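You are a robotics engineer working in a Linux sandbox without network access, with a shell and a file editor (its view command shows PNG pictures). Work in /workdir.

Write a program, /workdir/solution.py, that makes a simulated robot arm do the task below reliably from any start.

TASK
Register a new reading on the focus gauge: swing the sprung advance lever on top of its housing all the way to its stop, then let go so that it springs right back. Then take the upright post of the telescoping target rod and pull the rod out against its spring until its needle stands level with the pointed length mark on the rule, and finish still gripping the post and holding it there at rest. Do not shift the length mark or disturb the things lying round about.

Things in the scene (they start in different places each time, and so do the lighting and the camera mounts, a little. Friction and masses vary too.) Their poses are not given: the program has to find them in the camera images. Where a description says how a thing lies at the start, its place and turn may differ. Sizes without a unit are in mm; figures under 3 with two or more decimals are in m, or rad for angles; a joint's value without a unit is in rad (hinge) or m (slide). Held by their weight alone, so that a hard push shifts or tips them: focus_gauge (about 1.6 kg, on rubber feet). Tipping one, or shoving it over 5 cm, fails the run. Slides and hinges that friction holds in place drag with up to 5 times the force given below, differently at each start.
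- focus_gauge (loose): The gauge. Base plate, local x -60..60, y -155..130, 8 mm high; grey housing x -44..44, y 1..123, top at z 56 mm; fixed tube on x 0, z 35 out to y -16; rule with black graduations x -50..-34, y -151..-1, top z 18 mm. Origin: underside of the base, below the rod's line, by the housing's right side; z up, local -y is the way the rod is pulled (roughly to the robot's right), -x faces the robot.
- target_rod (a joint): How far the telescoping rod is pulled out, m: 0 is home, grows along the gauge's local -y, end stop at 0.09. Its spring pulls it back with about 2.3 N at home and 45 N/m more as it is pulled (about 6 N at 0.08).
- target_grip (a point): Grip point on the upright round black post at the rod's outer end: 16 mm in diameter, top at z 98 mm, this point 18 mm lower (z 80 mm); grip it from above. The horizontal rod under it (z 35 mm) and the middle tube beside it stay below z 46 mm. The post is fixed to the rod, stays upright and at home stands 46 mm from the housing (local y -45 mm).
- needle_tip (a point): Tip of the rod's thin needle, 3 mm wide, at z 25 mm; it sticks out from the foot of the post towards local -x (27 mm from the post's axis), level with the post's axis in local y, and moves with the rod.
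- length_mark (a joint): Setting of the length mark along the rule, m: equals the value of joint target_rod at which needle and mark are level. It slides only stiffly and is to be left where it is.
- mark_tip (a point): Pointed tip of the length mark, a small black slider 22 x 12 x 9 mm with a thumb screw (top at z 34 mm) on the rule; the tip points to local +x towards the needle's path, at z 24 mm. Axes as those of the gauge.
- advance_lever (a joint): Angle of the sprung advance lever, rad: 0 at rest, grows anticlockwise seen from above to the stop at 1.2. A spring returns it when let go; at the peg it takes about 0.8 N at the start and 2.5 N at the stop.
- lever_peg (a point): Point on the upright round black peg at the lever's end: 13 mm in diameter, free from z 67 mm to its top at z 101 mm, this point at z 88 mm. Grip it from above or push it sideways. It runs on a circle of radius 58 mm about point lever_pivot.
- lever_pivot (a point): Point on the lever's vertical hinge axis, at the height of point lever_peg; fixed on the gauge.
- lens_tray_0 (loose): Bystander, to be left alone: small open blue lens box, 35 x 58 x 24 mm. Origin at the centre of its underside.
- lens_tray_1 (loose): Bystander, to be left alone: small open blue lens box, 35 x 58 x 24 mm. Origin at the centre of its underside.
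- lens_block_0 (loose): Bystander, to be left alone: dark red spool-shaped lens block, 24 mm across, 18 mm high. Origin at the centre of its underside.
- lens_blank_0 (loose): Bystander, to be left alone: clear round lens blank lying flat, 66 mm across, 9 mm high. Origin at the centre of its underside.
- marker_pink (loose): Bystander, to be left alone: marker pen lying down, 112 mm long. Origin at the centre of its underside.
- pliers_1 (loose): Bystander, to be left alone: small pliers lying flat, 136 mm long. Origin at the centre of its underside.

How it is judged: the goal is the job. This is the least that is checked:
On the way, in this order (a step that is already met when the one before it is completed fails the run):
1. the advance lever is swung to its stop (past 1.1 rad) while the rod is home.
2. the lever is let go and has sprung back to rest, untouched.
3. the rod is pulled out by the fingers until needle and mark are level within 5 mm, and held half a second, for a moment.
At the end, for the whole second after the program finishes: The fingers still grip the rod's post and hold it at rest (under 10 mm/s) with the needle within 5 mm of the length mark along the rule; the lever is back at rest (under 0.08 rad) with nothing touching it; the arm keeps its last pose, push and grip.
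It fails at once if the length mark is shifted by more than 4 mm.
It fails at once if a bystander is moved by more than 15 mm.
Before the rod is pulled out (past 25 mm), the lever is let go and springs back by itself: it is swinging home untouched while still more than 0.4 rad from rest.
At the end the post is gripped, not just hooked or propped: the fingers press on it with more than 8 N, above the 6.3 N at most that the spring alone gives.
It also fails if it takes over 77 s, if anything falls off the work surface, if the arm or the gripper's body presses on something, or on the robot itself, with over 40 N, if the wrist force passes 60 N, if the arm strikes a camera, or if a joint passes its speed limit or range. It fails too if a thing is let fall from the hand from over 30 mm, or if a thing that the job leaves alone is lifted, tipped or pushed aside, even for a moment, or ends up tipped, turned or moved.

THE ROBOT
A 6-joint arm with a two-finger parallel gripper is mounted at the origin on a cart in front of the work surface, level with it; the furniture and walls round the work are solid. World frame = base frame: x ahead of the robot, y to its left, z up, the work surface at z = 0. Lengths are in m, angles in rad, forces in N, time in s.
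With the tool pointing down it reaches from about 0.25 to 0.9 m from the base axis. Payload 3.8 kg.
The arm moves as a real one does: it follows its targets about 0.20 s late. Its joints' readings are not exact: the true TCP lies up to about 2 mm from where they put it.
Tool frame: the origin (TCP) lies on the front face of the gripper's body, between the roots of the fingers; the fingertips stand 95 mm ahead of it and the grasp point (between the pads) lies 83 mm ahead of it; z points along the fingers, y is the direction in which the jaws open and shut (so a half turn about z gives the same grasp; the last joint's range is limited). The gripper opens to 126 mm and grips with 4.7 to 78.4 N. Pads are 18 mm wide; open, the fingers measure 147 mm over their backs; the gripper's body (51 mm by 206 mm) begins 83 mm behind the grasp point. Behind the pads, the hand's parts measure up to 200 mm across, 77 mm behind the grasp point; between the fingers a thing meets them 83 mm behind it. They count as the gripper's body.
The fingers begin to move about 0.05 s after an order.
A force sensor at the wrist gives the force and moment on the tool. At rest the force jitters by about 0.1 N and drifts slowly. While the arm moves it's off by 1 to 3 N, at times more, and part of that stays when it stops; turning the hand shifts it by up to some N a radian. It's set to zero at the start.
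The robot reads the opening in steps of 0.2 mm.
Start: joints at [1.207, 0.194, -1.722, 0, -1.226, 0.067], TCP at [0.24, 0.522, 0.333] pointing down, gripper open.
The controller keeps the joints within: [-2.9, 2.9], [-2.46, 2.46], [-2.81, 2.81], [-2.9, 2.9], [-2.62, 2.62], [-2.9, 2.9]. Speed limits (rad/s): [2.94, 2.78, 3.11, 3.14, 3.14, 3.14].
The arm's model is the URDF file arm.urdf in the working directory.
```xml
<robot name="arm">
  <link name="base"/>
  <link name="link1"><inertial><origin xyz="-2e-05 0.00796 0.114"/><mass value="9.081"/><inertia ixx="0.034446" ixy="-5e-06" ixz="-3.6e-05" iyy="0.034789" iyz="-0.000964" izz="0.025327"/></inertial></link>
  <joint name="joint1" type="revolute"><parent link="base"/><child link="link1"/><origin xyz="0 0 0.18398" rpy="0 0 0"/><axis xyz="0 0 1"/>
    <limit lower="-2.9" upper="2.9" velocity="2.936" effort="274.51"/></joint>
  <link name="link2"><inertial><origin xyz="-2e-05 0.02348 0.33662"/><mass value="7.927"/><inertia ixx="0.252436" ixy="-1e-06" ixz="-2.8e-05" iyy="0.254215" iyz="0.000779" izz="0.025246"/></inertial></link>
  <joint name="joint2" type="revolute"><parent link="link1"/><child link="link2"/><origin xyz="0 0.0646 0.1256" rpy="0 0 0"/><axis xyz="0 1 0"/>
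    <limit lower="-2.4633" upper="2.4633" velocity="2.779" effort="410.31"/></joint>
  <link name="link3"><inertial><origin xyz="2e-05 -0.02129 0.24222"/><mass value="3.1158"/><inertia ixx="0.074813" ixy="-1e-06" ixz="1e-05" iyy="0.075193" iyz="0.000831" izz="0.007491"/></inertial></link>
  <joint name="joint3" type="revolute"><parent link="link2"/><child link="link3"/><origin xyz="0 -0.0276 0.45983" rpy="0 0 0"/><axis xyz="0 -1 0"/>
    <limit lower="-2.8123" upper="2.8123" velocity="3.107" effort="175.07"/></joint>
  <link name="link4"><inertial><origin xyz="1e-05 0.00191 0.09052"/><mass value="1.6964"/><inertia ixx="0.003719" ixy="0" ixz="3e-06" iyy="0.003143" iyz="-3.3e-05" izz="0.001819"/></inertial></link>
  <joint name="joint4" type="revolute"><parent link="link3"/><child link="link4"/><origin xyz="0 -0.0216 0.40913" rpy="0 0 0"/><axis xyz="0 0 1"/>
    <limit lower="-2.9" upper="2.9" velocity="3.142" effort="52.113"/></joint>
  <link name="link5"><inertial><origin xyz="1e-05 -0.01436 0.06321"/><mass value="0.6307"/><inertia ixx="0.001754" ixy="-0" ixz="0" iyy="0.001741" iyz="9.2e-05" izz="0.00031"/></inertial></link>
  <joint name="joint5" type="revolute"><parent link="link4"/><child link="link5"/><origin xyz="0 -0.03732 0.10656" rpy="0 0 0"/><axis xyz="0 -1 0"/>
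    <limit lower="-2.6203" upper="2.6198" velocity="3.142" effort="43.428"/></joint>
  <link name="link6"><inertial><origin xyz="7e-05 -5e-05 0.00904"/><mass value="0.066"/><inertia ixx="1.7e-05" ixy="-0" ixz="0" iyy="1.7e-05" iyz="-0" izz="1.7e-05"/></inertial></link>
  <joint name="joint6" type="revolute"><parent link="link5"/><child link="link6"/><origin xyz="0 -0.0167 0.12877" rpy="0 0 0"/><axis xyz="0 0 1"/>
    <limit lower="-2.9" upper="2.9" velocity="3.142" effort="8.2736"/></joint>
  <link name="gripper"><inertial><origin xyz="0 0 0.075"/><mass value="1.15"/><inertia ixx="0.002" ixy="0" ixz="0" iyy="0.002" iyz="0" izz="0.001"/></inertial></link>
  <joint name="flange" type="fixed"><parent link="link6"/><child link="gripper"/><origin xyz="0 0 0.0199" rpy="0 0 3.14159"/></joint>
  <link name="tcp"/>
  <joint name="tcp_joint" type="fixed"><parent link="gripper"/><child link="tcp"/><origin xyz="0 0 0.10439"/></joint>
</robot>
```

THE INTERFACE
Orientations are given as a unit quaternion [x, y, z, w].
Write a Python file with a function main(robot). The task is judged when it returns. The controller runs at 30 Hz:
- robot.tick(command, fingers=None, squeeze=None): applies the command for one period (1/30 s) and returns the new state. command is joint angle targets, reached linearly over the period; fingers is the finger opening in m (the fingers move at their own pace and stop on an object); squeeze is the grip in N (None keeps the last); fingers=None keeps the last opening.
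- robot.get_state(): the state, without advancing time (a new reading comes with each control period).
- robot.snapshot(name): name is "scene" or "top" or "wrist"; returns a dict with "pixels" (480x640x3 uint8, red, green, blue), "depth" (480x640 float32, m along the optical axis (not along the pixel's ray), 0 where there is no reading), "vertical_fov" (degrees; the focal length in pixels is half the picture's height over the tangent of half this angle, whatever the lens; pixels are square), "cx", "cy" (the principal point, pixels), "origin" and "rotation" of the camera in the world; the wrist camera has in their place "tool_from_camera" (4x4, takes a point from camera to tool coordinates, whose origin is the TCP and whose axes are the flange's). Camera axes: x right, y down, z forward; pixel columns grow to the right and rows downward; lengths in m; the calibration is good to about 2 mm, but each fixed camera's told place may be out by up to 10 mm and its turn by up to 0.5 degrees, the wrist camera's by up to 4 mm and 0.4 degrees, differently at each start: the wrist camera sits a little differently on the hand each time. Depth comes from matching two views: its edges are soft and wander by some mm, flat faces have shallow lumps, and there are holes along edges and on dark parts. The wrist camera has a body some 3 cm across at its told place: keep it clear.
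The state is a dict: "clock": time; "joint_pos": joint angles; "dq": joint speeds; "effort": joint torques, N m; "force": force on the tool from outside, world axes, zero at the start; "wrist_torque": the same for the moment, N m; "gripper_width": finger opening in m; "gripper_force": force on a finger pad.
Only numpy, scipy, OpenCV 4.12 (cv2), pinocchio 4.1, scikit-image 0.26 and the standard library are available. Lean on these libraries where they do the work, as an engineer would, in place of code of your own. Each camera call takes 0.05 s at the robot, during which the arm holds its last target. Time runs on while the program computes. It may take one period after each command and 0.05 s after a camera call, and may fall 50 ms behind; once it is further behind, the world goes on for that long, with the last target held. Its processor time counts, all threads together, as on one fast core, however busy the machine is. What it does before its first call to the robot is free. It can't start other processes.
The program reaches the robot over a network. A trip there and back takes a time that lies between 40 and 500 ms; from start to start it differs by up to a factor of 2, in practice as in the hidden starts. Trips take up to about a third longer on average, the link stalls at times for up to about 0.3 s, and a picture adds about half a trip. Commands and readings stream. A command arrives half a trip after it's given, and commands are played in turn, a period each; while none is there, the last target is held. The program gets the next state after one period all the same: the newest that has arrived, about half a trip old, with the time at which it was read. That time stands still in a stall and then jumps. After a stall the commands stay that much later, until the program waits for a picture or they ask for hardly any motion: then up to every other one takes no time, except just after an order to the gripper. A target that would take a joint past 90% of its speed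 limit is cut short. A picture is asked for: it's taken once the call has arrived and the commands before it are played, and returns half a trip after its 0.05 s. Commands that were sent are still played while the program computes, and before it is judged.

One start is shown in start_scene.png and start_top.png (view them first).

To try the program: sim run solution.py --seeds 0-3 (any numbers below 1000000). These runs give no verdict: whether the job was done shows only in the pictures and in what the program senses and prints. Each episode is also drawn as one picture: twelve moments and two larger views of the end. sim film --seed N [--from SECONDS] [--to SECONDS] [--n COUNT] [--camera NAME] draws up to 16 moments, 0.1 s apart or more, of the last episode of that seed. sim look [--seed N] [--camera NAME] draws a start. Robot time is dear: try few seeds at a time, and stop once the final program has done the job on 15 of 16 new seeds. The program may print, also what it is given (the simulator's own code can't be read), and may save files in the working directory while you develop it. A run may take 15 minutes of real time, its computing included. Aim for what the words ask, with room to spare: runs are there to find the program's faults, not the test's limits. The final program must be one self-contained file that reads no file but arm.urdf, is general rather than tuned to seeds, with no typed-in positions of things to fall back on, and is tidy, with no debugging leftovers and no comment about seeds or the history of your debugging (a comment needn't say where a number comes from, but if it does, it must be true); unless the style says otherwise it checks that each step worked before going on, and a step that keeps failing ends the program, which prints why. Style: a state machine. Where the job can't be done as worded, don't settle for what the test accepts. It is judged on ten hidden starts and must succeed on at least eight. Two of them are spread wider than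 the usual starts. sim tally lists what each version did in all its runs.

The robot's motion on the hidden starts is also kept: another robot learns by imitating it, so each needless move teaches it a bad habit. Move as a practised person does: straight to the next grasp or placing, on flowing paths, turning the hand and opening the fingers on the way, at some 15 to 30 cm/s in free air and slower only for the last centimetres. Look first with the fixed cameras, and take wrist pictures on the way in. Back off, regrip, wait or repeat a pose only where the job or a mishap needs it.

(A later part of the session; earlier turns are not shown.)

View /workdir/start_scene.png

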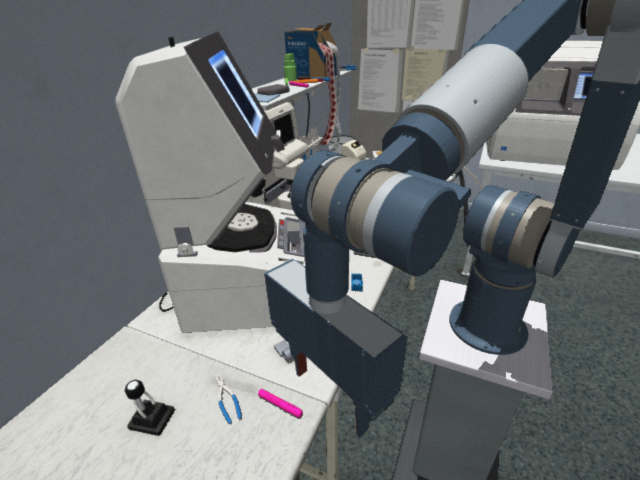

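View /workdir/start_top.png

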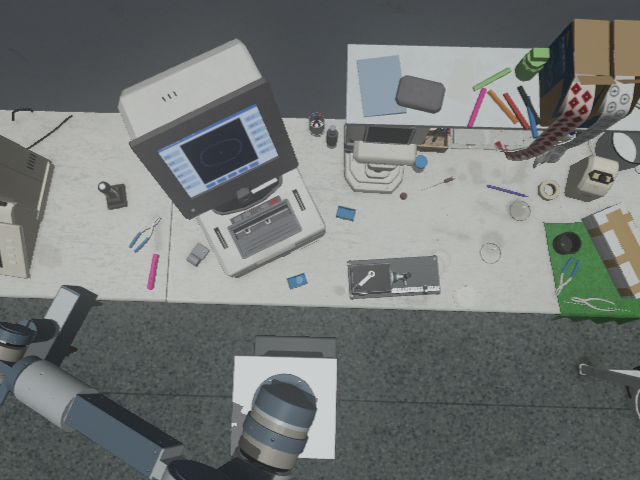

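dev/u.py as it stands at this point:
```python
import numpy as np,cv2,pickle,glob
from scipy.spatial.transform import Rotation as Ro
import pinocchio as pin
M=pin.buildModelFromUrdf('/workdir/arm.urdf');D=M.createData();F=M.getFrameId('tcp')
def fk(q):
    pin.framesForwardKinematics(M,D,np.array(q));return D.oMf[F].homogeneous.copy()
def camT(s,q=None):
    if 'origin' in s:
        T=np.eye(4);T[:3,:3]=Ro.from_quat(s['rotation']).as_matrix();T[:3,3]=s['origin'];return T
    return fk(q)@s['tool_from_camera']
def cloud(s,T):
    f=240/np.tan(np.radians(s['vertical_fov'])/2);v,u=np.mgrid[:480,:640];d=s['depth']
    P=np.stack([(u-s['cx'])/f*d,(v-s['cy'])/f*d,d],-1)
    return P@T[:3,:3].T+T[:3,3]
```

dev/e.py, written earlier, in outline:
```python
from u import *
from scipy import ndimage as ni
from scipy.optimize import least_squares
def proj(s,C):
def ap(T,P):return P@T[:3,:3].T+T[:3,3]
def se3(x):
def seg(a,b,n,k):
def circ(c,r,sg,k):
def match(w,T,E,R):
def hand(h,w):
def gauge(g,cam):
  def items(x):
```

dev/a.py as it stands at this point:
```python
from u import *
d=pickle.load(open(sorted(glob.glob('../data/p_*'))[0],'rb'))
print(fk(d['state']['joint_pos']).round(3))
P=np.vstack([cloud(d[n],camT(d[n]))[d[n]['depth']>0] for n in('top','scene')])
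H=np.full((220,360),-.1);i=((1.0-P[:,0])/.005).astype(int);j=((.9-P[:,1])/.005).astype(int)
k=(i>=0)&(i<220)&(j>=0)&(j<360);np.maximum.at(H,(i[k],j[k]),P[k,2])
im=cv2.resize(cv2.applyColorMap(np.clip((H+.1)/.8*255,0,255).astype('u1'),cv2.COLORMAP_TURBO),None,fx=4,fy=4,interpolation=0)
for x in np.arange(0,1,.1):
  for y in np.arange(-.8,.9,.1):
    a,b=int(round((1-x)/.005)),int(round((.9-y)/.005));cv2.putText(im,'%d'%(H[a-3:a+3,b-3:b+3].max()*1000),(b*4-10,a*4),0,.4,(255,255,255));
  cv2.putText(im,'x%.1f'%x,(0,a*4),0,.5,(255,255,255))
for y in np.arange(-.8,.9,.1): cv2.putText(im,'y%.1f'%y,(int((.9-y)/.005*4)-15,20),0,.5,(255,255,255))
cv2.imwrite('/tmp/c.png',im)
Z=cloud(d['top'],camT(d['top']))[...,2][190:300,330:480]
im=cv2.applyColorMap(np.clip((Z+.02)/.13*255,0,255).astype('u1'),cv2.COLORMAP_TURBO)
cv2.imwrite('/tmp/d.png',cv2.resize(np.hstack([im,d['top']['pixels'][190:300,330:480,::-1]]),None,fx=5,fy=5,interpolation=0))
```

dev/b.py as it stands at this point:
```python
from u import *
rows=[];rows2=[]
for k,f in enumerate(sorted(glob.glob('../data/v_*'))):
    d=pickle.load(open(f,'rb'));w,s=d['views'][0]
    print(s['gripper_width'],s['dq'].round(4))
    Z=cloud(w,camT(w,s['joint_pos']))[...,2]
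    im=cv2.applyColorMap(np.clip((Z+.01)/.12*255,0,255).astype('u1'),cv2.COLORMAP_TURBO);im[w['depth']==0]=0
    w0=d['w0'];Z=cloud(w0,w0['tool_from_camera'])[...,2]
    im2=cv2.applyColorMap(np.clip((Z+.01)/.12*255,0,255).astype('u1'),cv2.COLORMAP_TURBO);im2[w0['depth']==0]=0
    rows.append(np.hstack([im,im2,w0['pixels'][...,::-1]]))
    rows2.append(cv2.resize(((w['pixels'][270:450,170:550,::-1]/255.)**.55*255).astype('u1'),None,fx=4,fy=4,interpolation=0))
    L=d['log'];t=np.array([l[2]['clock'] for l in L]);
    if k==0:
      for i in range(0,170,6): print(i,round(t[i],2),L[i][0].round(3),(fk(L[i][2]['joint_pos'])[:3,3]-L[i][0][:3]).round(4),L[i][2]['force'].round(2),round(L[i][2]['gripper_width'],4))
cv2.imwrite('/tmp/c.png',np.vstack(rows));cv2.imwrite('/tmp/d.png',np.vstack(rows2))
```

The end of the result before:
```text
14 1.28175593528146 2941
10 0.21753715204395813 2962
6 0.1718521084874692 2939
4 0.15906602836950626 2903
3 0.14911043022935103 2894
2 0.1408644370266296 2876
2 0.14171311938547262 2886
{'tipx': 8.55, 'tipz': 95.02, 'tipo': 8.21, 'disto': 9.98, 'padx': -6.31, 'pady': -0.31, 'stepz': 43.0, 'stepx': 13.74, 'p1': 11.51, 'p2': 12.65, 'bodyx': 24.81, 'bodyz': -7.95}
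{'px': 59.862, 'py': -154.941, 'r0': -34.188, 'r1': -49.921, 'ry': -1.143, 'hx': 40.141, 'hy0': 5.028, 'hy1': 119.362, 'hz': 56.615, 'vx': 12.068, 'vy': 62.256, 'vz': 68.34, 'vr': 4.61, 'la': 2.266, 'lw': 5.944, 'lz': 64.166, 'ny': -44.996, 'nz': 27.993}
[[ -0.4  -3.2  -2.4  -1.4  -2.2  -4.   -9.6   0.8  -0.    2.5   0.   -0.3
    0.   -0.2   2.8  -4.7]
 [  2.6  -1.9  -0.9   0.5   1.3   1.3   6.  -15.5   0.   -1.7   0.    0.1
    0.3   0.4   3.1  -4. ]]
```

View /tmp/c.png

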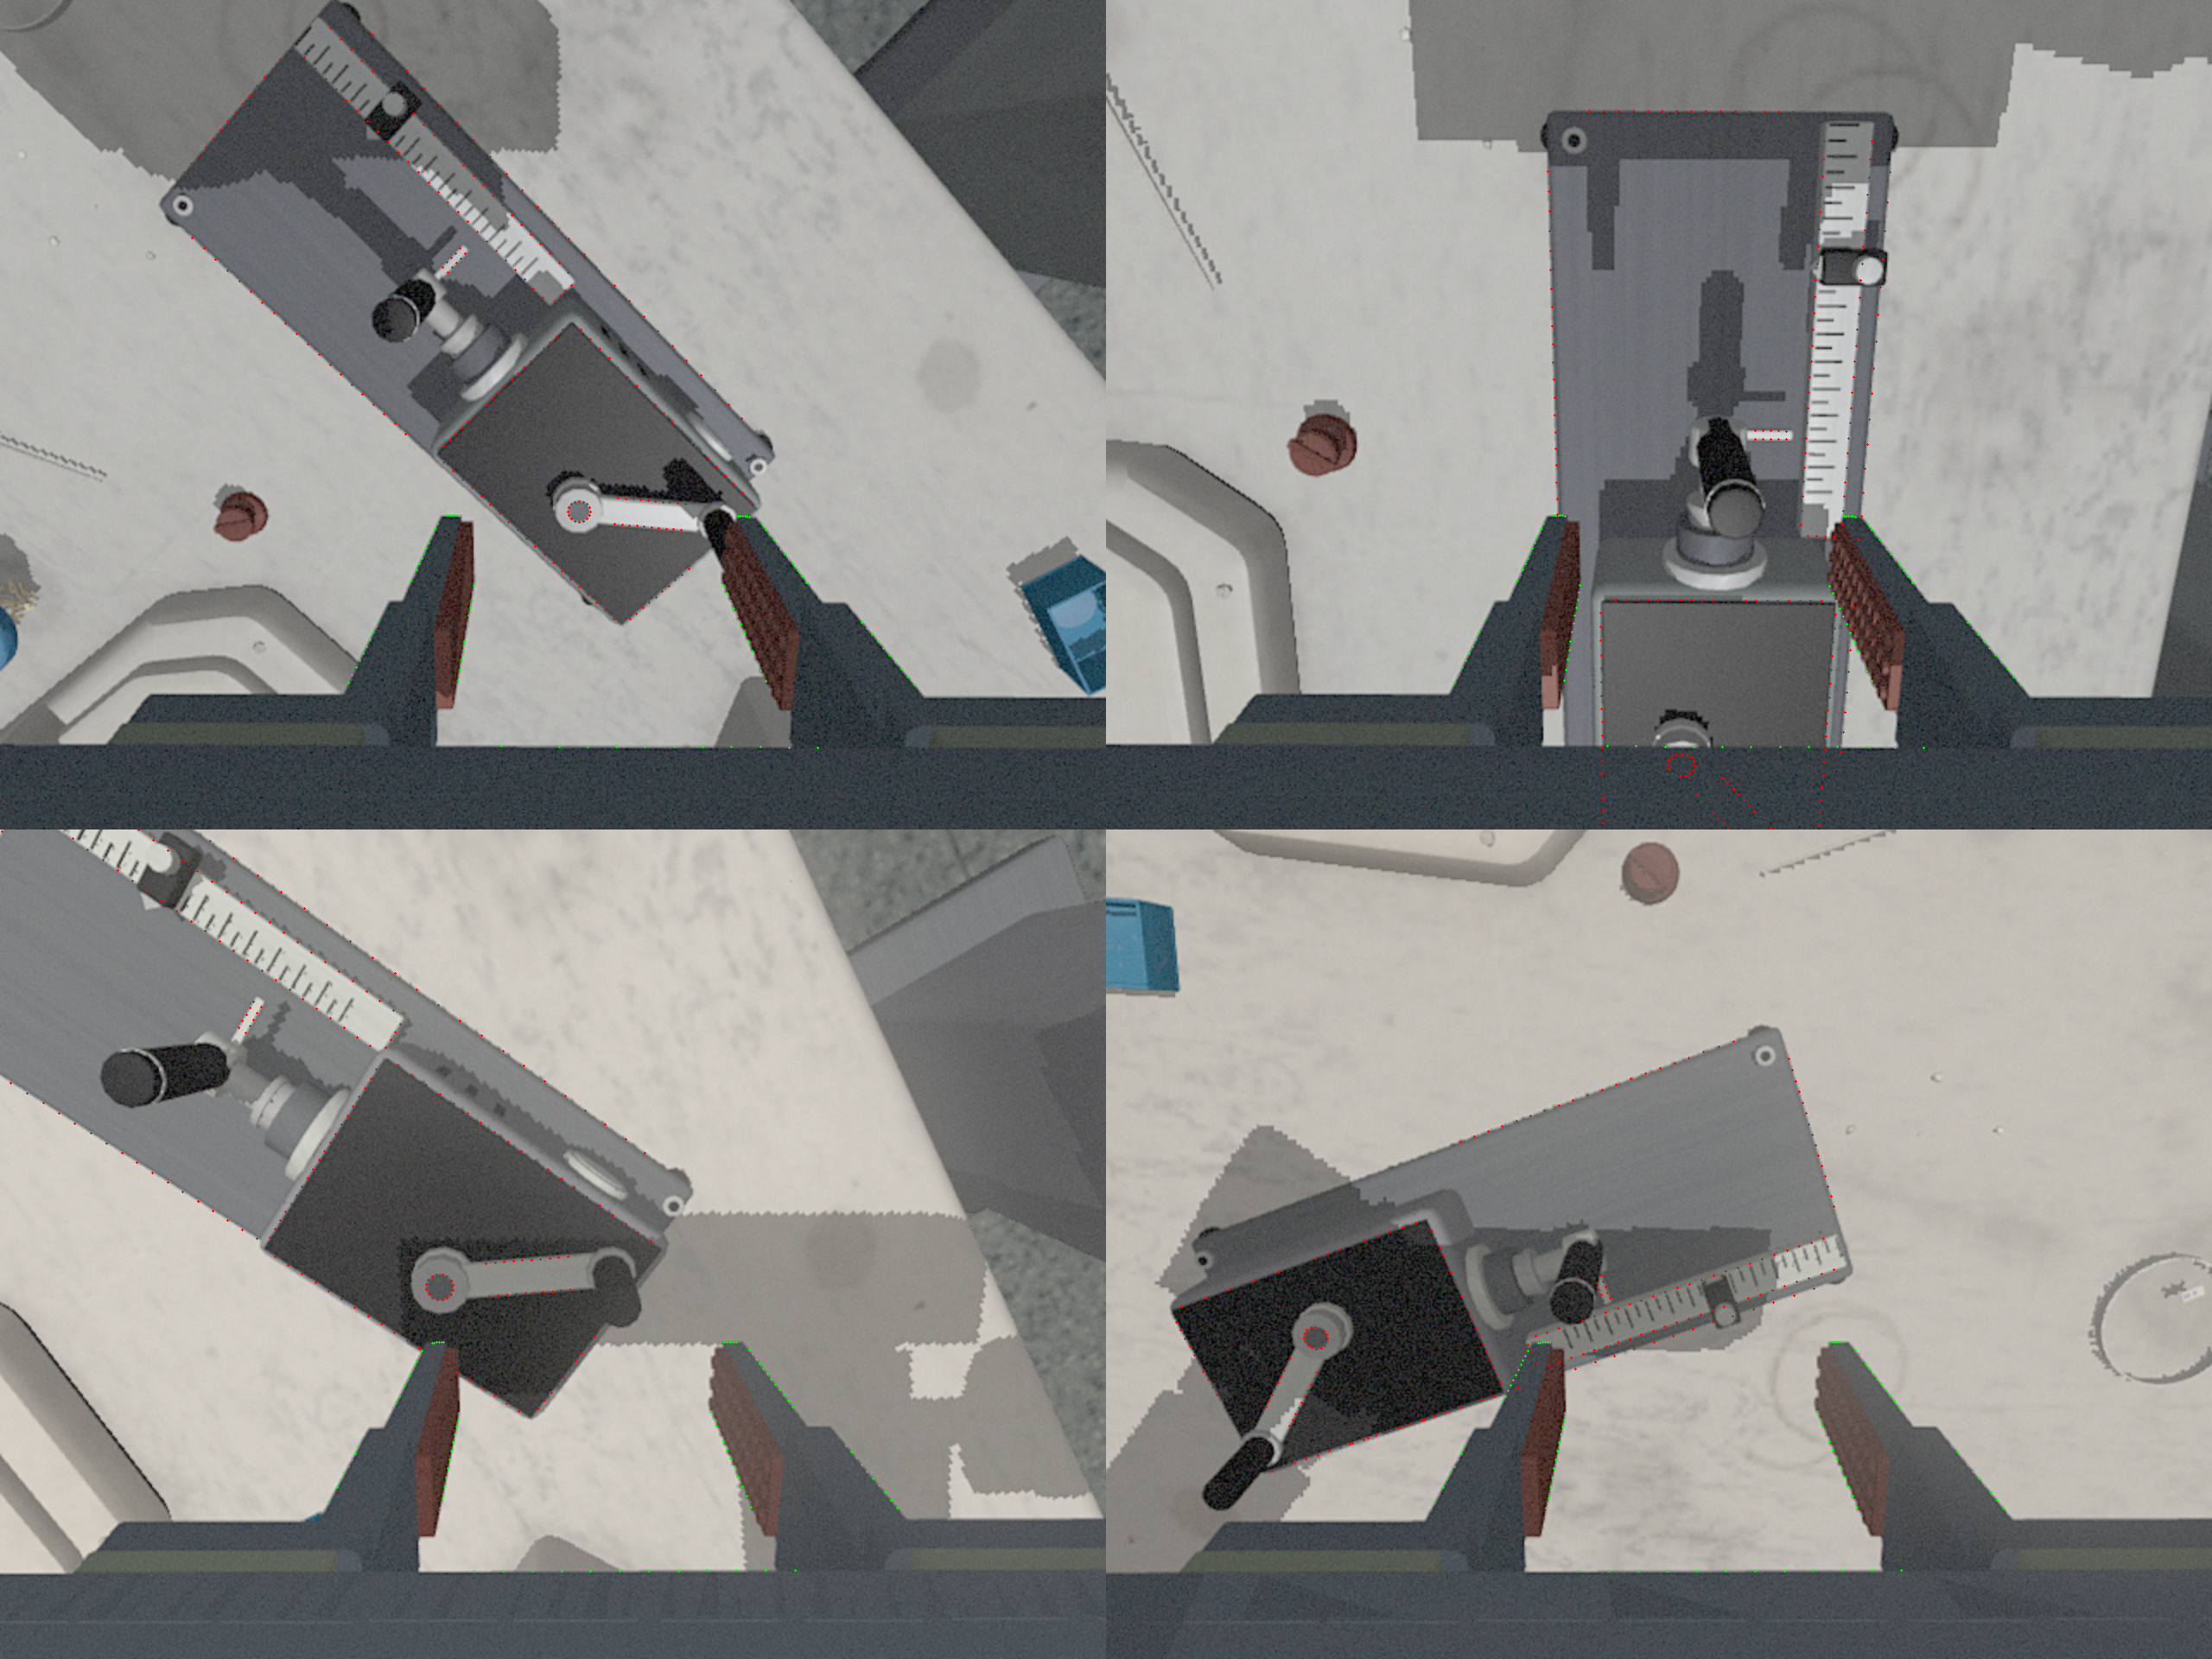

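```bash
cd /workdir; cat > solution.py <<'E'
"""Swing the focus gauge's advance lever, let it go, then pull the target rod out to the length mark.

The top camera finds the gauge roughly. Wrist pictures then give its exact pose, by fitting its
known edges; the fingers, seen in the first of them, correct the wrist camera's mounting.
Lengths are in metres, except in the edge models and where a name says millimetres.
"""
from enum import Enum, auto

import cv2
import numpy as np
import pinocchio as pin
from scipy import ndimage
from scipy.interpolate import BPoly
from scipy.optimize import least_squares
from scipy.spatial.transform import Rotation

MM = 1e-3
PERIOD = 1 / 30

# The gauge, in its own frame. The pivot and the lever's bearing were measured in wrist pictures.
HOUSING_CENTRE = np.array([0, 62, 56]) * MM
HOUSING_SIZE = np.array([88, 122]) * MM
PIVOT = np.array([12, 62, 88]) * MM
LEVER_BEARING = np.radians(130)
LEVER_RADIUS = 58 * MM
LEVER_STOP = 1.2
PEG_DIAMETER = 13 * MM
POST_HOME = np.array([0, -45, 80]) * MM
POST_DIAMETER = 16 * MM
ROD_TRAVEL = 90 * MM

# The hand. It grips the peg lightly, so that the peg slips before the gauge is dragged along.
GRASP_DEPTH = 83 * MM
VIEW_POINT = np.array([-55, 65, 220]) * MM
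VIEW_OPENING = 80 * MM
PEG_OPENING = 34 * MM
POST_OPENING = 44 * MM
PEG_SQUEEZE = 7.0
POST_SQUEEZE = 25.0
FORCE_LIMIT = 25.0

# Motion and acceptance.
TRAVEL_SPEED = 0.30
REACH_SPEED = 0.18
WORK_SPEED = 0.08
TURN_SPEED = 1.4
SETTLE_TIME = 0.25
BEND_RADIUS = 0.30
STOP_OVERTRAVEL = 0.02
STOP_TOLERANCE = 0.04
REST_TOLERANCE = 0.06
LEVEL_TOLERANCE = 1.5 * MM
MAX_TRIES = 3


class StepFailed(Exception):
    """A step did not work; `recovery` is the state to go on with, or None to give up."""

    def __init__(self, reason, recovery=None):
        super().__init__(reason)
        self.recovery = recovery


class State(Enum):
    LOCATE = auto()
    APPROACH = auto()
    SURVEY = auto()
    GRIP_PEG = auto()
    SWING = auto()
    RELEASE = auto()
    GRIP_POST = auto()
    PULL = auto()
    BACK_OFF = auto()
    DONE = auto()


# ---------------------------------------------------------------- geometry

def rigid(shift, rotvec):
    frame = np.eye(4)
    frame[:3, :3] = pin.exp3(np.asarray(rotvec, float))
    frame[:3, 3] = shift
    return frame


def transform(frame, points):
    return points @ frame[:3, :3].T + frame[:3, 3]


def yaw_of(frame):
    return np.arctan2(frame[1, 0], frame[0, 0])


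def heading(angle):
    return np.array([np.cos(angle), np.sin(angle), 0.0])


# ---------------------------------------------------------------- edge models
# A model has one row for each sample of an edge: its place in millimetres, the edge's direction,
# and the direction towards the edge's brighter side.

def line(start, end, bright, count):
    along = np.subtract(end, start) / np.linalg.norm(np.subtract(end, start))
    return np.hstack([np.linspace(start, end, count), np.tile(np.r_[along, bright], (count, 1))])


def bright_disc(centre, radius, count):
    angles = np.linspace(0, 2 * np.pi, count, endpoint=False)
    cos, sin, zero = np.cos(angles), np.sin(angles), np.zeros(count)
    outward = np.c_[cos, sin, zero]
    return np.c_[centre + radius * outward, -sin, cos, zero, -outward]


def hand_edges(opening):
    """The outline of fingers and gripper body in the tool frame, as measured in wrist pictures."""
    edges = [line((24.8, -18, -8), (24.8, 18, -8), (0, 0, 1), 12)]
    for side in (-1, 1):
        pad = side * opening / MM / 2
        edges += [
            line((8.5, pad + side * 3.6, 95), (8.5, pad + side * 6.4, 95), (0, 0, 1), 6),
            line((8.5, pad + side * 8.2, 90), (8.5, pad + side * 10.0, 62), (0, side, 0), 12),
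            line((13.7, pad + side * 11.5, 38), (13.7, pad + side * 12.6, 20), (0, side, 0), 10),
            line((-6.3, pad - side * 0.3, 88), (-6.3, pad - side * 0.3, 50), (0, -side, 0), 12),
        ]
    return np.vstack(edges)


def gauge_edges(eye_mm):
    """Base plate, rule and the housing's black top panel, as outlined from the given eye point."""
    near_z = 1.5 if eye_mm[0] < -60 else 7.5
    end_z = 1.5 if eye_mm[1] < -155 else 7.5
    return np.vstack([
        line((60, -135, 7.5), (60, -5, 7.5), (1, 0, 0), 20),
        line((-60, -135, near_z), (-60, 105, near_z), (-1, 0, 0), 25),
        line((-25, -155, end_z), (45, -155, end_z), (0, -1, 0), 15),
        line((-34.2, -145, 18), (-34.2, -6, 18), (-1, 0, 0), 25),
        line((-50, -145, 18), (-50, -6, 18), (1, 0, 0), 25),
        line((-47, -1, 18), (-37, -1, 18), (0, -1, 0), 6),
        line((40, 10, 56.5), (40, 114, 56.5), (1, 0, 0), 20),
        line((-40, 10, 56.5), (-40, 114, 56.5), (-1, 0, 0), 20),
        line((-35, 5, 56.5), (35, 5, 56.5), (0, -1, 0), 20),
        line((0, 119.3, 56.5), (35, 119.3, 56.5), (0, 1, 0), 10),
    ])


def lever_edges(angle):
    """Both sides of the lever's white arm."""
    hub = np.r_[PIVOT[:2] / MM, 64]
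    along, across = heading(LEVER_BEARING + angle), heading(LEVER_BEARING + angle + np.pi / 2)
    return np.vstack([line(hub + 14 * along + 6 * side * across, hub + 46 * along + 6 * side * across,
                           -side * across, 14) for side in (-1, 1)])


def needle_edges(travel):
    """Both sides of the white needle."""
    y = (POST_HOME[1] - travel) / MM
    return np.vstack([line((-14, y + 1.5 * side, 26.5), (-25, y + 1.5 * side, 26.5), (0, -side, 0), 8)
                      for side in (-1, 1)])


def mark_edges(setting):
    """The bright thumb screw on the black length mark."""
    return bright_disc(np.array([-46, (POST_HOME[1] - setting) / MM, 34]), 4.2, 20)


# ---------------------------------------------------------------- perception

class Picture:
    """One camera picture. A `view` takes points from a model's frame to the camera's."""

    def __init__(self, shot):
        self.depth = shot["depth"]
        self.grey = cv2.GaussianBlur(shot["pixels"].astype(np.float32).mean(axis=2), (0, 0), 0.7)
        self.focal = self.depth.shape[0] / 2 / np.tan(np.radians(shot["vertical_fov"]) / 2)
        self.centre = np.array([shot["cx"], shot["cy"]])

    def project(self, view, points):
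        seen = transform(view, points)
        return seen[..., :2] / seen[..., 2:] * self.focal + self.centre

    def cloud(self, camera, step=1):
        """The point that each pixel sees, given the camera's frame; NaN where depth is missing."""
        rows, cols = np.mgrid[:self.depth.shape[0]:step, :self.depth.shape[1]:step]
        depth = self.depth[::step, ::step, None]
        rays = np.dstack([(np.dstack([cols, rows]) - self.centre) / self.focal, np.ones(rows.shape)])
        return transform(camera, rays * np.where(depth > 0, depth, np.nan))

    @staticmethod
    def sample(image, pixels, order=1):
        return ndimage.map_coordinates(image, [pixels[..., 1], pixels[..., 0]], order=order, cval=np.nan)

    def unhidden(self, view, edges):
        """Which samples lie within the picture with nothing in front of them."""
        points = edges[..., :3] * MM
        depth = self.sample(self.depth, self.project(view, points), order=0)
        return (depth == 0) | (depth > transform(view, points)[..., 2] - 0.015)

    def edge_pixels(self, view, edges):
        """Where the samples should appear, and the picture's direction to their brighter side."""
        points = edges[..., :3] * MM
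        pixels = self.project(view, points)
        along = self.project(view, points + edges[..., 3:6] * MM) - pixels
        bright = self.project(view, points + edges[..., 6:] * MM) - pixels
        normals = along[..., ::-1] * [-1, 1] / np.linalg.norm(along, axis=-1, keepdims=True)
        return pixels, normals * np.sign((normals * bright).sum(axis=-1, keepdims=True))

    def match_edges(self, image, view, edges, reach):
        """For each sample, the strongest step of the right sense within `reach` pixels across it."""
        pixels, normals = self.edge_pixels(view, edges)
        offsets = np.arange(-reach - 1, reach + 1.1, 0.25)
        profiles = self.sample(image, pixels[:, None] + offsets[:, None] * normals[:, None])
        steps = np.nan_to_num(profiles[:, 8:] - profiles[:, :-8])
        rows, best = np.arange(len(edges)), steps.argmax(axis=1)
        peak = steps[rows, best]
        weights = np.clip(steps - 0.6 * peak[:, None], 0, None)
        weights *= np.abs(np.arange(steps.shape[1]) - best[:, None]) <= 6
        shift = weights @ offsets[4:-4] / (weights.sum(axis=1) + 1e-9)
        found = (peak > 0.15 * (profiles[rows, best + 4] + 10)) & (np.abs(shift) < reach - 0.3)
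        return pixels + shift[:, None] * normals, normals, found

    def fit_edges(self, view_of, spread, edges, stages):
        """Fit the six corrections that `view_of` turns into a view, each expected within `spread`.

        `stages` lists pairs of image and reach, coarse to fine. Returns the corrections and the
        share of the samples that lie on an edge in the end.
        """
        def misses(x):
            return ((self.project(view_of(x), edges[:, :3] * MM) - targets) * normals).sum(axis=1)[found]

        correction = np.zeros(6)
        for image, reach in stages:
            targets, normals, found = self.match_edges(image, view_of(correction), edges, reach)
            correction = least_squares(lambda x: np.r_[misses(x), 0.5 * x / spread], correction,
                                       loss="cauchy", f_scale=reach / 3, x_scale=spread, max_nfev=8).x
        return correction, np.sum(np.abs(misses(correction)) < 1.0) / len(edges)

    def best_value(self, view, edges_at, values):
        """The value at which a moving part's edges show best, or None if they show at none."""
        edges = np.array([edges_at(value) for value in values])
        pixels, normals = self.edge_pixels(view, edges)
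        bright, dark = (self.sample(self.grey, pixels + side * normals) for side in (1, -1))
        contrast = np.tanh(2 * np.nan_to_num((bright - dark) / (bright + dark + 20)))
        visible = self.unhidden(view, edges)
        scores = (contrast * visible).sum(axis=1) / np.maximum(visible.sum(axis=1), edges.shape[1] / 2)
        return values[scores.argmax()] if scores.max() > 0.2 else None


def find_gauge_from_top(shot):
    """The gauge's rough frame: a plateau like the housing, with the dark base plate beside it."""
    picture = Picture(shot)
    camera = rigid(shot["origin"], Rotation.from_quat(shot["rotation"]).as_rotvec())
    cloud = picture.cloud(camera)
    plateau = (np.abs(cloud[..., 2] - HOUSING_CENTRE[2]) < 0.02).astype(np.uint8)
    plateau = cv2.morphologyEx(plateau, cv2.MORPH_CLOSE, np.ones((3, 3)))
    plateau = cv2.morphologyEx(plateau, cv2.MORPH_OPEN, np.ones((7, 7)))
    count, labels, stats, _ = cv2.connectedComponentsWithStats(plateau)
    pixel_area = ((camera[2, 3] - HOUSING_CENTRE[2]) / picture.focal) ** 2

    outline = np.vstack([line((60, -150, 8), (60, -5, 8), (1, 0, 0), 20),
                         line((-60, -150, 8), (-60, -5, 8), (-1, 0, 0), 20),
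                         line((-25, -155, 8), (55, -155, 8), (0, -1, 0), 12)])
    inside, outside = ((outline[:, :3] + side * 6 * outline[:, 6:]) * MM for side in (-1, 1))
    best_score, best_frame = 0.15, None
    for label in range(1, count):
        if not 0.6 < stats[label, cv2.CC_STAT_AREA] * pixel_area / HOUSING_SIZE.prod() < 1.6:
            continue
        centre = np.r_[np.nanmean(cloud[labels == label], axis=0)[:2], HOUSING_CENTRE[2]]
        yaws = np.radians(np.arange(-90, 90))
        frames = np.array([rigid(centre, (0, 0, yaw)) @ rigid(-HOUSING_CENTRE, (0, 0, 0)) for yaw in yaws])
        views = np.linalg.inv(camera) @ frames
        dark, bright = (picture.sample(picture.grey, np.array([picture.project(view, ring) for view in views]))
                        for ring in (inside, outside))
        scores = np.nan_to_num((bright - dark) / (bright + dark + 20)).mean(axis=1)
        scores = ndimage.gaussian_filter1d(scores, 1.5)
        if scores.max() > best_score:
            best_score, best_frame = scores.max(), frames[scores.argmax()]
    return best_frame


def fit_camera_mount(picture, told_mount, opening):
    """The wrist camera's frame in the tool's, from where the fingers appear; None if they do not fit."""
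    def view_of(x):
        return np.linalg.inv(told_mount @ rigid(x[:3], x[3:]))

    seen = (picture.depth > 0).astype(np.float32)
    far = (picture.depth > 0.225).astype(np.float32)
    silhouette = 255 * cv2.GaussianBlur(far, (0, 0), 2) / (cv2.GaussianBlur(seen, (0, 0), 2) + 1e-6)
    stages = [(silhouette, 24), (silhouette, 10), (picture.grey, 6), (picture.grey, 3), (picture.grey, 2)]
    correction, share = picture.fit_edges(view_of, np.repeat([0.0025, 0.004], 3), hand_edges(opening), stages)
    return np.linalg.inv(view_of(correction)) if share > 0.4 else None


def centre_on_housing(picture, camera, gauge):
    """Slide the gauge's frame until its housing covers most of the points seen at that height."""
    points = picture.cloud(np.linalg.inv(gauge) @ camera, step=3).reshape(-1, 3) - HOUSING_CENTRE
    points = points[(np.abs(points) < [0.09, 0.11, 0.006]).all(axis=1)]
    shifts = np.arange(-40, 41) * MM
    slide = np.zeros(3)
    for axis in (0, 1):
        covered = (np.abs(points[:, axis, None] - shifts) < HOUSING_SIZE[axis] / 2).sum(axis=0)
        slide[axis] = shifts[covered >= 0.995 * covered.max()].mean()
    return gauge @ rigid(slide, (0, 0, 0))


def fit_gauge(picture, camera, gauge, reaches):
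    """The gauge's frame, refined from a guess; None if its edges do not fit."""
    guess = np.linalg.inv(camera) @ gauge
    edges = gauge_edges(np.linalg.inv(guess)[:3, 3] / MM)
    edges = edges[picture.unhidden(guess, edges)]
    if len(edges) < 40:
        return None
    spread = np.array([0.01, 0.01, 0.001, 0.002, 0.002, 0.05])
    correction, share = picture.fit_edges(lambda x: guess @ rigid(x[:3], x[3:]), spread, edges,
                                          [(picture.grey, reach) for reach in reaches])
    return gauge @ rigid(correction[:3], correction[3:]) if share > 0.5 else None


def read_lever(picture, view):
    return picture.best_value(view, lever_edges, np.arange(-0.2, LEVER_STOP + 0.2, 0.01))


def read_needle(picture, view, expected):
    return picture.best_value(view, needle_edges, expected + np.arange(-15, 15, 0.25) * MM)


def read_mark(picture, view):
    """The mark's setting: roughly from what stands above the rule, then from its thumb screw."""
    points = picture.cloud(np.linalg.inv(view), step=2).reshape(-1, 3)
    above_rule = (np.abs(points - np.array([-43, -90, 30]) * MM) < np.array([9, 62, 6]) * MM).all(axis=1)
    if above_rule.sum() < 10:
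        return None
    rough = POST_HOME[1] - np.median(points[above_rule, 1])
    return picture.best_value(view, mark_edges, rough + np.arange(-6, 6, 0.25) * MM)


# ---------------------------------------------------------------- motion

def bezier(*poses):
    return BPoly(np.array(poses)[:, None], [0, 1])


class Arm:
    """Moves the hand, pointing down. A pose is the grasp point's x, y, z and the hand's yaw."""

    def __init__(self, robot, model):
        self.robot = robot
        self.model, self.data = model, model.createData()
        self.tcp = model.getFrameId("tcp")
        self.state = robot.get_state()
        self.joints = np.array(self.state["joint_pos"])
        tool = self.tool_frame(self.joints)
        self.pose = np.r_[transform(tool, np.array([0, 0, GRASP_DEPTH])), yaw_of(tool)]

    def tool_frame(self, joints):
        pin.framesForwardKinematics(self.model, self.data, np.asarray(joints))
        return self.data.oMf[self.tcp].homogeneous

    def solve(self, pose, joints):
        goal = pin.SE3(rigid(pose[:3] + [0, 0, GRASP_DEPTH], np.pi * heading(pose[3] / 2)))
        for _ in range(20):
            error = pin.log6(pin.SE3(self.tool_frame(joints)).actInv(goal)).vector
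            if np.abs(error).max() < 1e-6 and (np.abs(joints) < self.model.upperPositionLimit - 0.02).all():
                return joints
            jacobian = pin.computeFrameJacobian(self.model, self.data, joints, self.tcp)
            joints = joints + np.linalg.solve(jacobian, error)
        raise StepFailed("the path leaves the arm's reach")

    def tick(self, opening=None, squeeze=None):
        self.state = self.robot.tick(self.joints, opening, squeeze)

    def hold(self, seconds):
        for _ in range(round(seconds / PERIOD)):
            self.tick()

    def follow(self, curve, speed, opening=None, speed_up=0.3, slow_down=0.5, guarded=True):
        """Run along curve(0..1) at `speed`, easing in and out; stop if the hand meets something."""
        knots = np.linspace(0, 1, 60)
        steps = np.diff([curve(knot) for knot in knots], axis=0)
        pace = np.hypot(np.linalg.norm(steps[:, :3], axis=1) / speed, steps[:, 3] / TURN_SPEED)
        times = np.r_[0, np.cumsum(pace + 1e-9)]
        duration = max(times[-1] + (speed_up + slow_down) / 2, 0.4)
        clock = np.arange(PERIOD / 2, duration, PERIOD)
        ease = np.clip([clock / speed_up, (duration - clock) / slow_down], 0, 1)
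        progress = np.cumsum((np.sin(ease * np.pi / 2) ** 2).prod(axis=0))
        for knot in np.interp(progress / progress[-1] * times[-1], times, knots):
            pose = curve(knot)
            self.pose, self.joints = pose, self.solve(pose, self.joints)
            self.tick(opening)
            force = np.linalg.norm(self.state["force"])
            if guarded and force > FORCE_LIMIT:
                raise StepFailed(f"the hand met something with {force:.0f} N", State.BACK_OFF)

    def holds(self, diameter):
        return abs(self.state["gripper_width"] - diameter) < 3 * MM and self.state["gripper_force"] > 3

    def grip(self, diameter, squeeze):
        """Close the fingers; True once they press on something of the given size."""
        self.hold(0.1)
        for _ in range(round(2.5 / PERIOD)):
            self.tick(0.0, squeeze)
            if self.holds(diameter):
                return True
        return False

    def open(self, opening):
        """Open the fingers; True once they stand at the given width."""
        for _ in range(round(2.5 / PERIOD)):
            self.tick(opening)
            if self.state["gripper_width"] > opening - 2 * MM:
                return True
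        return False

    def wrist_shot(self):
        """A wrist picture, taken once the arm has caught up, and the tool's frame at that moment."""
        self.hold(SETTLE_TIME)
        shot = self.robot.snapshot("wrist")
        self.state = self.robot.get_state()
        for _ in range(round(0.5 / PERIOD)):
            if np.abs(self.state["dq"]).max() < 0.02:
                break
            self.tick()
        return shot, self.tool_frame(self.state["joint_pos"])


# ---------------------------------------------------------------- the job

class Job:
    """The state machine: each state's method checks its own result and returns the next state."""

    def __init__(self, robot):
        model = pin.buildModelFromUrdf("arm.urdf")
        self.robot = robot
        self.arm = Arm(robot, model)
        self.gauge = None
        self.mount = None
        self.mark = None
        self.lever_done = False

    def run(self):
        steps = {State.LOCATE: self.locate, State.APPROACH: self.approach, State.SURVEY: self.survey,
                 State.GRIP_PEG: self.grip_peg, State.SWING: self.swing, State.RELEASE: self.release,
                 State.GRIP_POST: self.grip_post, State.PULL: self.pull, State.BACK_OFF: self.back_off}
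        failures = dict.fromkeys(State, 0)
        state = State.LOCATE
        while state is not State.DONE:
            try:
                state = steps[state]()
            except StepFailed as failure:
                failures[state] += 1
                self.report(f"{state.name} failed: {failure}")
                if failure.recovery is None or state is State.APPROACH or failures[state] >= MAX_TRIES:
                    self.report("giving up")
                    return
                state = failure.recovery
        self.report("done")

    def report(self, text):
        print(f"{self.arm.state['clock']:5.1f} s  {text}")

    # Poses of the hand.

    def pose_at(self, point, yaw):
        return np.r_[transform(self.gauge, point), yaw_of(self.gauge) + yaw]

    def peg_pose(self, angle):
        """On the peg with the jaws along the lever, so that the peg is free to leave once they open."""
        bearing = LEVER_BEARING + angle
        return self.pose_at(PIVOT + LEVER_RADIUS * heading(bearing), bearing - 1.5 * np.pi)

    def post_pose(self, travel):
        """On the post with the jaws across the rod, so that the camera sees needle and mark."""
        return self.pose_at(POST_HOME - [0, travel, 0], -np.pi / 2)

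    def view_pose(self):
        return np.r_[transform(self.gauge, VIEW_POINT), self.peg_pose(0)[3]]

    def look(self):
        """Take a wrist picture and update the gauge's frame; returns the picture and the gauge's view."""
        for _ in range(2):
            shot, tool = self.arm.wrist_shot()
            picture, camera = Picture(shot), tool @ self.mount
            gauge = fit_gauge(picture, camera, self.gauge, (8, 4, 2))
            if gauge is not None:
                self.gauge = gauge
                return picture, np.linalg.inv(camera) @ gauge
        raise StepFailed("the gauge is not where it was", State.BACK_OFF)

    # States.

    def locate(self):
        self.gauge = find_gauge_from_top(self.robot.snapshot("top"))
        if self.gauge is None:
            raise StepFailed("the top camera does not show the gauge", State.LOCATE)
        return State.APPROACH

    def approach(self):
        """Sweep over to the gauge, bending towards the arm's base to pass the machines on the bench."""
        start, goal = self.arm.pose, self.view_pose()
        bearing = (np.arctan2(start[1], start[0]) + np.arctan2(goal[1], goal[0])) / 2
        bend = np.r_[BEND_RADIUS * heading(bearing)[:2], start[2], (start[3] + goal[3]) / 2]
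        self.arm.follow(bezier(start, bend, goal), TRAVEL_SPEED, VIEW_OPENING, speed_up=0.5, slow_down=0.7)
        return State.SURVEY

    def survey(self):
        shot, tool = self.arm.wrist_shot()
        picture = Picture(shot)
        if self.mount is None:
            self.mount = fit_camera_mount(picture, shot["tool_from_camera"], self.arm.state["gripper_width"])
        if self.mount is None:
            raise StepFailed("the fingers do not show clearly in the wrist picture", State.BACK_OFF)
        camera = tool @ self.mount
        self.gauge = centre_on_housing(picture, camera, self.gauge)
        gauge = fit_gauge(picture, camera, self.gauge, (12, 8, 4, 2))
        if gauge is None:
            raise StepFailed("the gauge's edges do not fit the wrist picture", State.BACK_OFF)
        self.gauge = gauge
        view = np.linalg.inv(camera) @ gauge
        self.mark, angle = read_mark(picture, view), read_lever(picture, view)
        if self.mark is None or not 0 < self.mark < ROD_TRAVEL + LEVEL_TOLERANCE:
            raise StepFailed("the length mark is not seen", State.BACK_OFF)
        if angle is None or abs(angle) > REST_TOLERANCE:
            raise StepFailed("the lever is not seen at rest", State.BACK_OFF)
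        self.report(f"gauge at ({gauge[0, 3]:.3f}, {gauge[1, 3]:.3f}), turned {np.degrees(yaw_of(gauge)):.0f} deg; "
                    f"mark at {self.mark / MM:.1f} mm")
        return State.GRIP_POST if self.lever_done else State.GRIP_PEG

    def grip_peg(self):
        goal = self.peg_pose(0)
        path = bezier(self.arm.pose, goal + [0, 0, 0.08, 0], goal + [0, 0, 0.05, 0], goal)
        self.arm.follow(path, REACH_SPEED, PEG_OPENING, slow_down=0.7)
        if not self.arm.grip(PEG_DIAMETER, PEG_SQUEEZE):
            raise StepFailed("the fingers missed the peg", State.BACK_OFF)
        return State.SWING

    def swing(self):
        """Carry the peg round to the stop; make up for any slip until the lever is seen there."""
        start, end = 0.0, LEVER_STOP + STOP_OVERTRAVEL
        for _ in range(MAX_TRIES):
            offset = self.arm.pose - self.peg_pose(start)
            self.arm.follow(lambda s: self.peg_pose(start + s * (end - start)) + offset, WORK_SPEED)
            angle = read_lever(*self.look())
            if angle is None or not self.arm.holds(PEG_DIAMETER):
                raise StepFailed("the peg was lost", State.BACK_OFF)
            self.report(f"lever at {angle:.2f} rad, wrist force {np.linalg.norm(self.arm.state['force']):.1f} N")
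            if angle > LEVER_STOP - STOP_TOLERANCE:
                return State.RELEASE
            start, end = angle, LEVER_STOP + STOP_OVERTRAVEL
        raise StepFailed("the lever does not reach its stop", State.BACK_OFF)

    def release(self):
        self.arm.tick(PEG_OPENING)
        self.arm.hold(0.2)
        angle = read_lever(*self.look())
        if angle is None or abs(angle) > REST_TOLERANCE:
            raise StepFailed("the lever has not sprung back to rest", State.RELEASE)
        self.report(f"lever back at {angle:.2f} rad")
        self.lever_done = True
        return State.GRIP_POST

    def grip_post(self):
        """Glide off the housing and along the rod's line until the post stands between the pads."""
        start, goal = self.arm.pose, self.post_pose(0)
        lead_in = [self.post_pose(-back) + [0, 0, 0.014, 0] for back in (0.065, 0.04)]
        self.arm.follow(bezier(start, *lead_in, goal), REACH_SPEED, POST_OPENING, slow_down=0.6)
        if not self.arm.grip(POST_DIAMETER, POST_SQUEEZE):
            raise StepFailed("the fingers missed the post", State.BACK_OFF)
        return State.PULL

    def pull(self):
        """Draw the rod out to the mark; trim until needle and mark are seen level."""
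        shortfall = self.mark
        for _ in range(MAX_TRIES):
            goal = self.arm.pose - np.r_[shortfall * self.gauge[:3, 1], 0]
            self.arm.follow(bezier(self.arm.pose, goal), WORK_SPEED)
            picture, view = self.look()
            needle, mark = read_needle(picture, view, self.mark), read_mark(picture, view)
            if needle is None or not self.arm.holds(POST_DIAMETER):
                raise StepFailed("the post was lost", State.BACK_OFF)
            shortfall = (self.mark if mark is None else mark) - needle
            self.report(f"needle at {needle / MM:.1f} mm, {shortfall / MM:+.1f} mm short of the mark; "
                        f"grip {self.arm.state['gripper_force']:.0f} N, "
                        f"wrist force {np.linalg.norm(self.arm.state['force']):.1f} N")
            if abs(shortfall) < LEVEL_TOLERANCE:
                self.arm.hold(0.5)
                return State.DONE
        raise StepFailed("the needle does not settle level with the mark")

    def back_off(self):
        """After a mishap: let go, rise clear of the gauge and return to the viewing pose."""
        if not self.arm.open(PEG_OPENING):
            raise StepFailed("the fingers do not open")
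        goal = self.view_pose()
        above = np.r_[self.arm.pose[:2], goal[2], self.arm.pose[3]]
        self.arm.follow(bezier(self.arm.pose, above, above, goal), REACH_SPEED, guarded=False)
        if not self.arm.open(VIEW_OPENING):
            raise StepFailed("the fingers do not open")
        return State.SURVEY


def main(robot):
    Job(robot).run()
E
cat > dev/t.py <<'E'
import sys;sys.path.insert(0,'..')
from u import *
import solution as S,time
from e import ap
for f in sorted(glob.glob('../data/p_*')):
    d=pickle.load(open(f,'rb'));t=time.process_time();G=S.find_gauge_from_top(d['top']);print(G[:2,3],S.yaw_of(G),time.process_time()-t)
I=[]
for f in sorted(glob.glob('../data/v_*')):
    d=pickle.load(open(f,'rb'));G=S.find_gauge_from_top(d['top']);print(G[:2,3],S.yaw_of(G),d['g'])
    for i,(w,s) in enumerate(d['views']):
        t=time.process_time();p=S.Picture(w);m=S.fit_camera_mount(p,w['tool_from_camera'],s['gripper_width'])
        print(' mount',None if m is None else (ap(m@np.linalg.inv(w['tool_from_camera']),np.array([0,0,.1]))*1000).round(2),end=' ')
        if i==0:mount=m;G=S.centre_on_housing(p,fk(s['joint_pos'])@m,G);print(G[:2,3])
        cam=fk(s['joint_pos'])@mount;G=S.fit_gauge(p,cam,G,(12,8,4,2));v=np.linalg.inv(cam)@G
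        mk=S.read_mark(p,v);print((G[:3,3]*1000).round(1),round(S.yaw_of(G),4),S.read_lever(p,v),mk,S.read_needle(p,v,0),round(time.process_time()-t,2))
        if mk:
            X,Y=np.meshgrid(np.arange(-.025,-.06,-.0001),-.045-mk+np.arange(.015,-.015,-.0001),indexing='ij')
            uv=p.project(v,np.stack([X,Y,X*0+.034],-1)).astype('f4');im=cv2.remap(((w['pixels'][...,::-1]/255)**.6*255).astype('u1'),uv[...,0],uv[...,1],2)
            cv2.circle(im,(150,210),42,(0,0,255));I.append(im)
cv2.imwrite('/tmp/c.png',np.hstack(I))
E
cd dev; python3 t.py
```

View /tmp/c.png

```text
[ 0.50181016 -0.35032014] -0.05235987755982989 0.1456906979999999
[ 0.50033786 -0.29750492] 0.4188790204786391 0.07481103099999986
[ 0.51066205 -0.32423475] -0.017453292519943295 (array([ 0.5123889 , -0.32291016]), np.float64(-0.005462143395752461))
 mount [ 3.51 -0.65 98.54] [ 0.49963755 -0.32554255]
[ 5.012e+02 -3.214e+02 -3.000e-01] -0.0072 -0.01999999999999985 0.05821396508481759 -0.00025 0.15
 mount [ 3.53 -0.67 98.54] [ 5.010e+02 -3.214e+02 -2.000e-01] -0.0082 -0.009999999999999842 None 0.00025 0.19
 mount [ 3.5  -0.65 98.58] [ 5.013e+02 -3.215e+02 -3.000e-01] -0.0086 1.6653345369377348e-16 None 0.00025 0.18
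 mount [ 3.5  -0.67 98.57] [ 501.9 -321.2    0. ] -0.0102 None 0.05950224091518892 -0.0005 0.18
 mount [ 3.48 -0.68 98.61] [ 502.5 -322.     1.4] -0.0072 -0.009999999999999842 0.05820602409631724 -0.001 0.14
[ 0.49909788 -0.29598463] 0.4188790204786391 (array([ 0.50238017, -0.29598518]), np.float64(0.42716314923398047))
 mount [ 2.13  2.76 99.66] [ 0.50682748 -0.31580421]
[ 5.066e+02 -3.110e+02  5.000e-01] 0.4214 0.010000000000000175 None 0.0 0.15
 mount [ 2.15  2.78 99.68] [ 505.6 -309.5    0.6] 0.4266 0.020000000000000184 None 0.00175 0.15
 mount [ 1.9   2.73 99.61] [ 5.067e+02 -3.109e+02 -5.000e-01] 0.4209 1.6653345369377348e-16 None 0.0005 0.13
 mount [ 2.09  2.76 99.66] [ 5.071e+02 -3.105e+02 -3.000e-01] 0.42 None 0.04818314211716564 -0.00025 0.14
 mount [ 2.12  2.76 99.68] [ 5.072e+02 -3.103e+02  5.000e-01] 0.4223 -0.009999999999999842 0.04752870977196666 0.0 0.15
```

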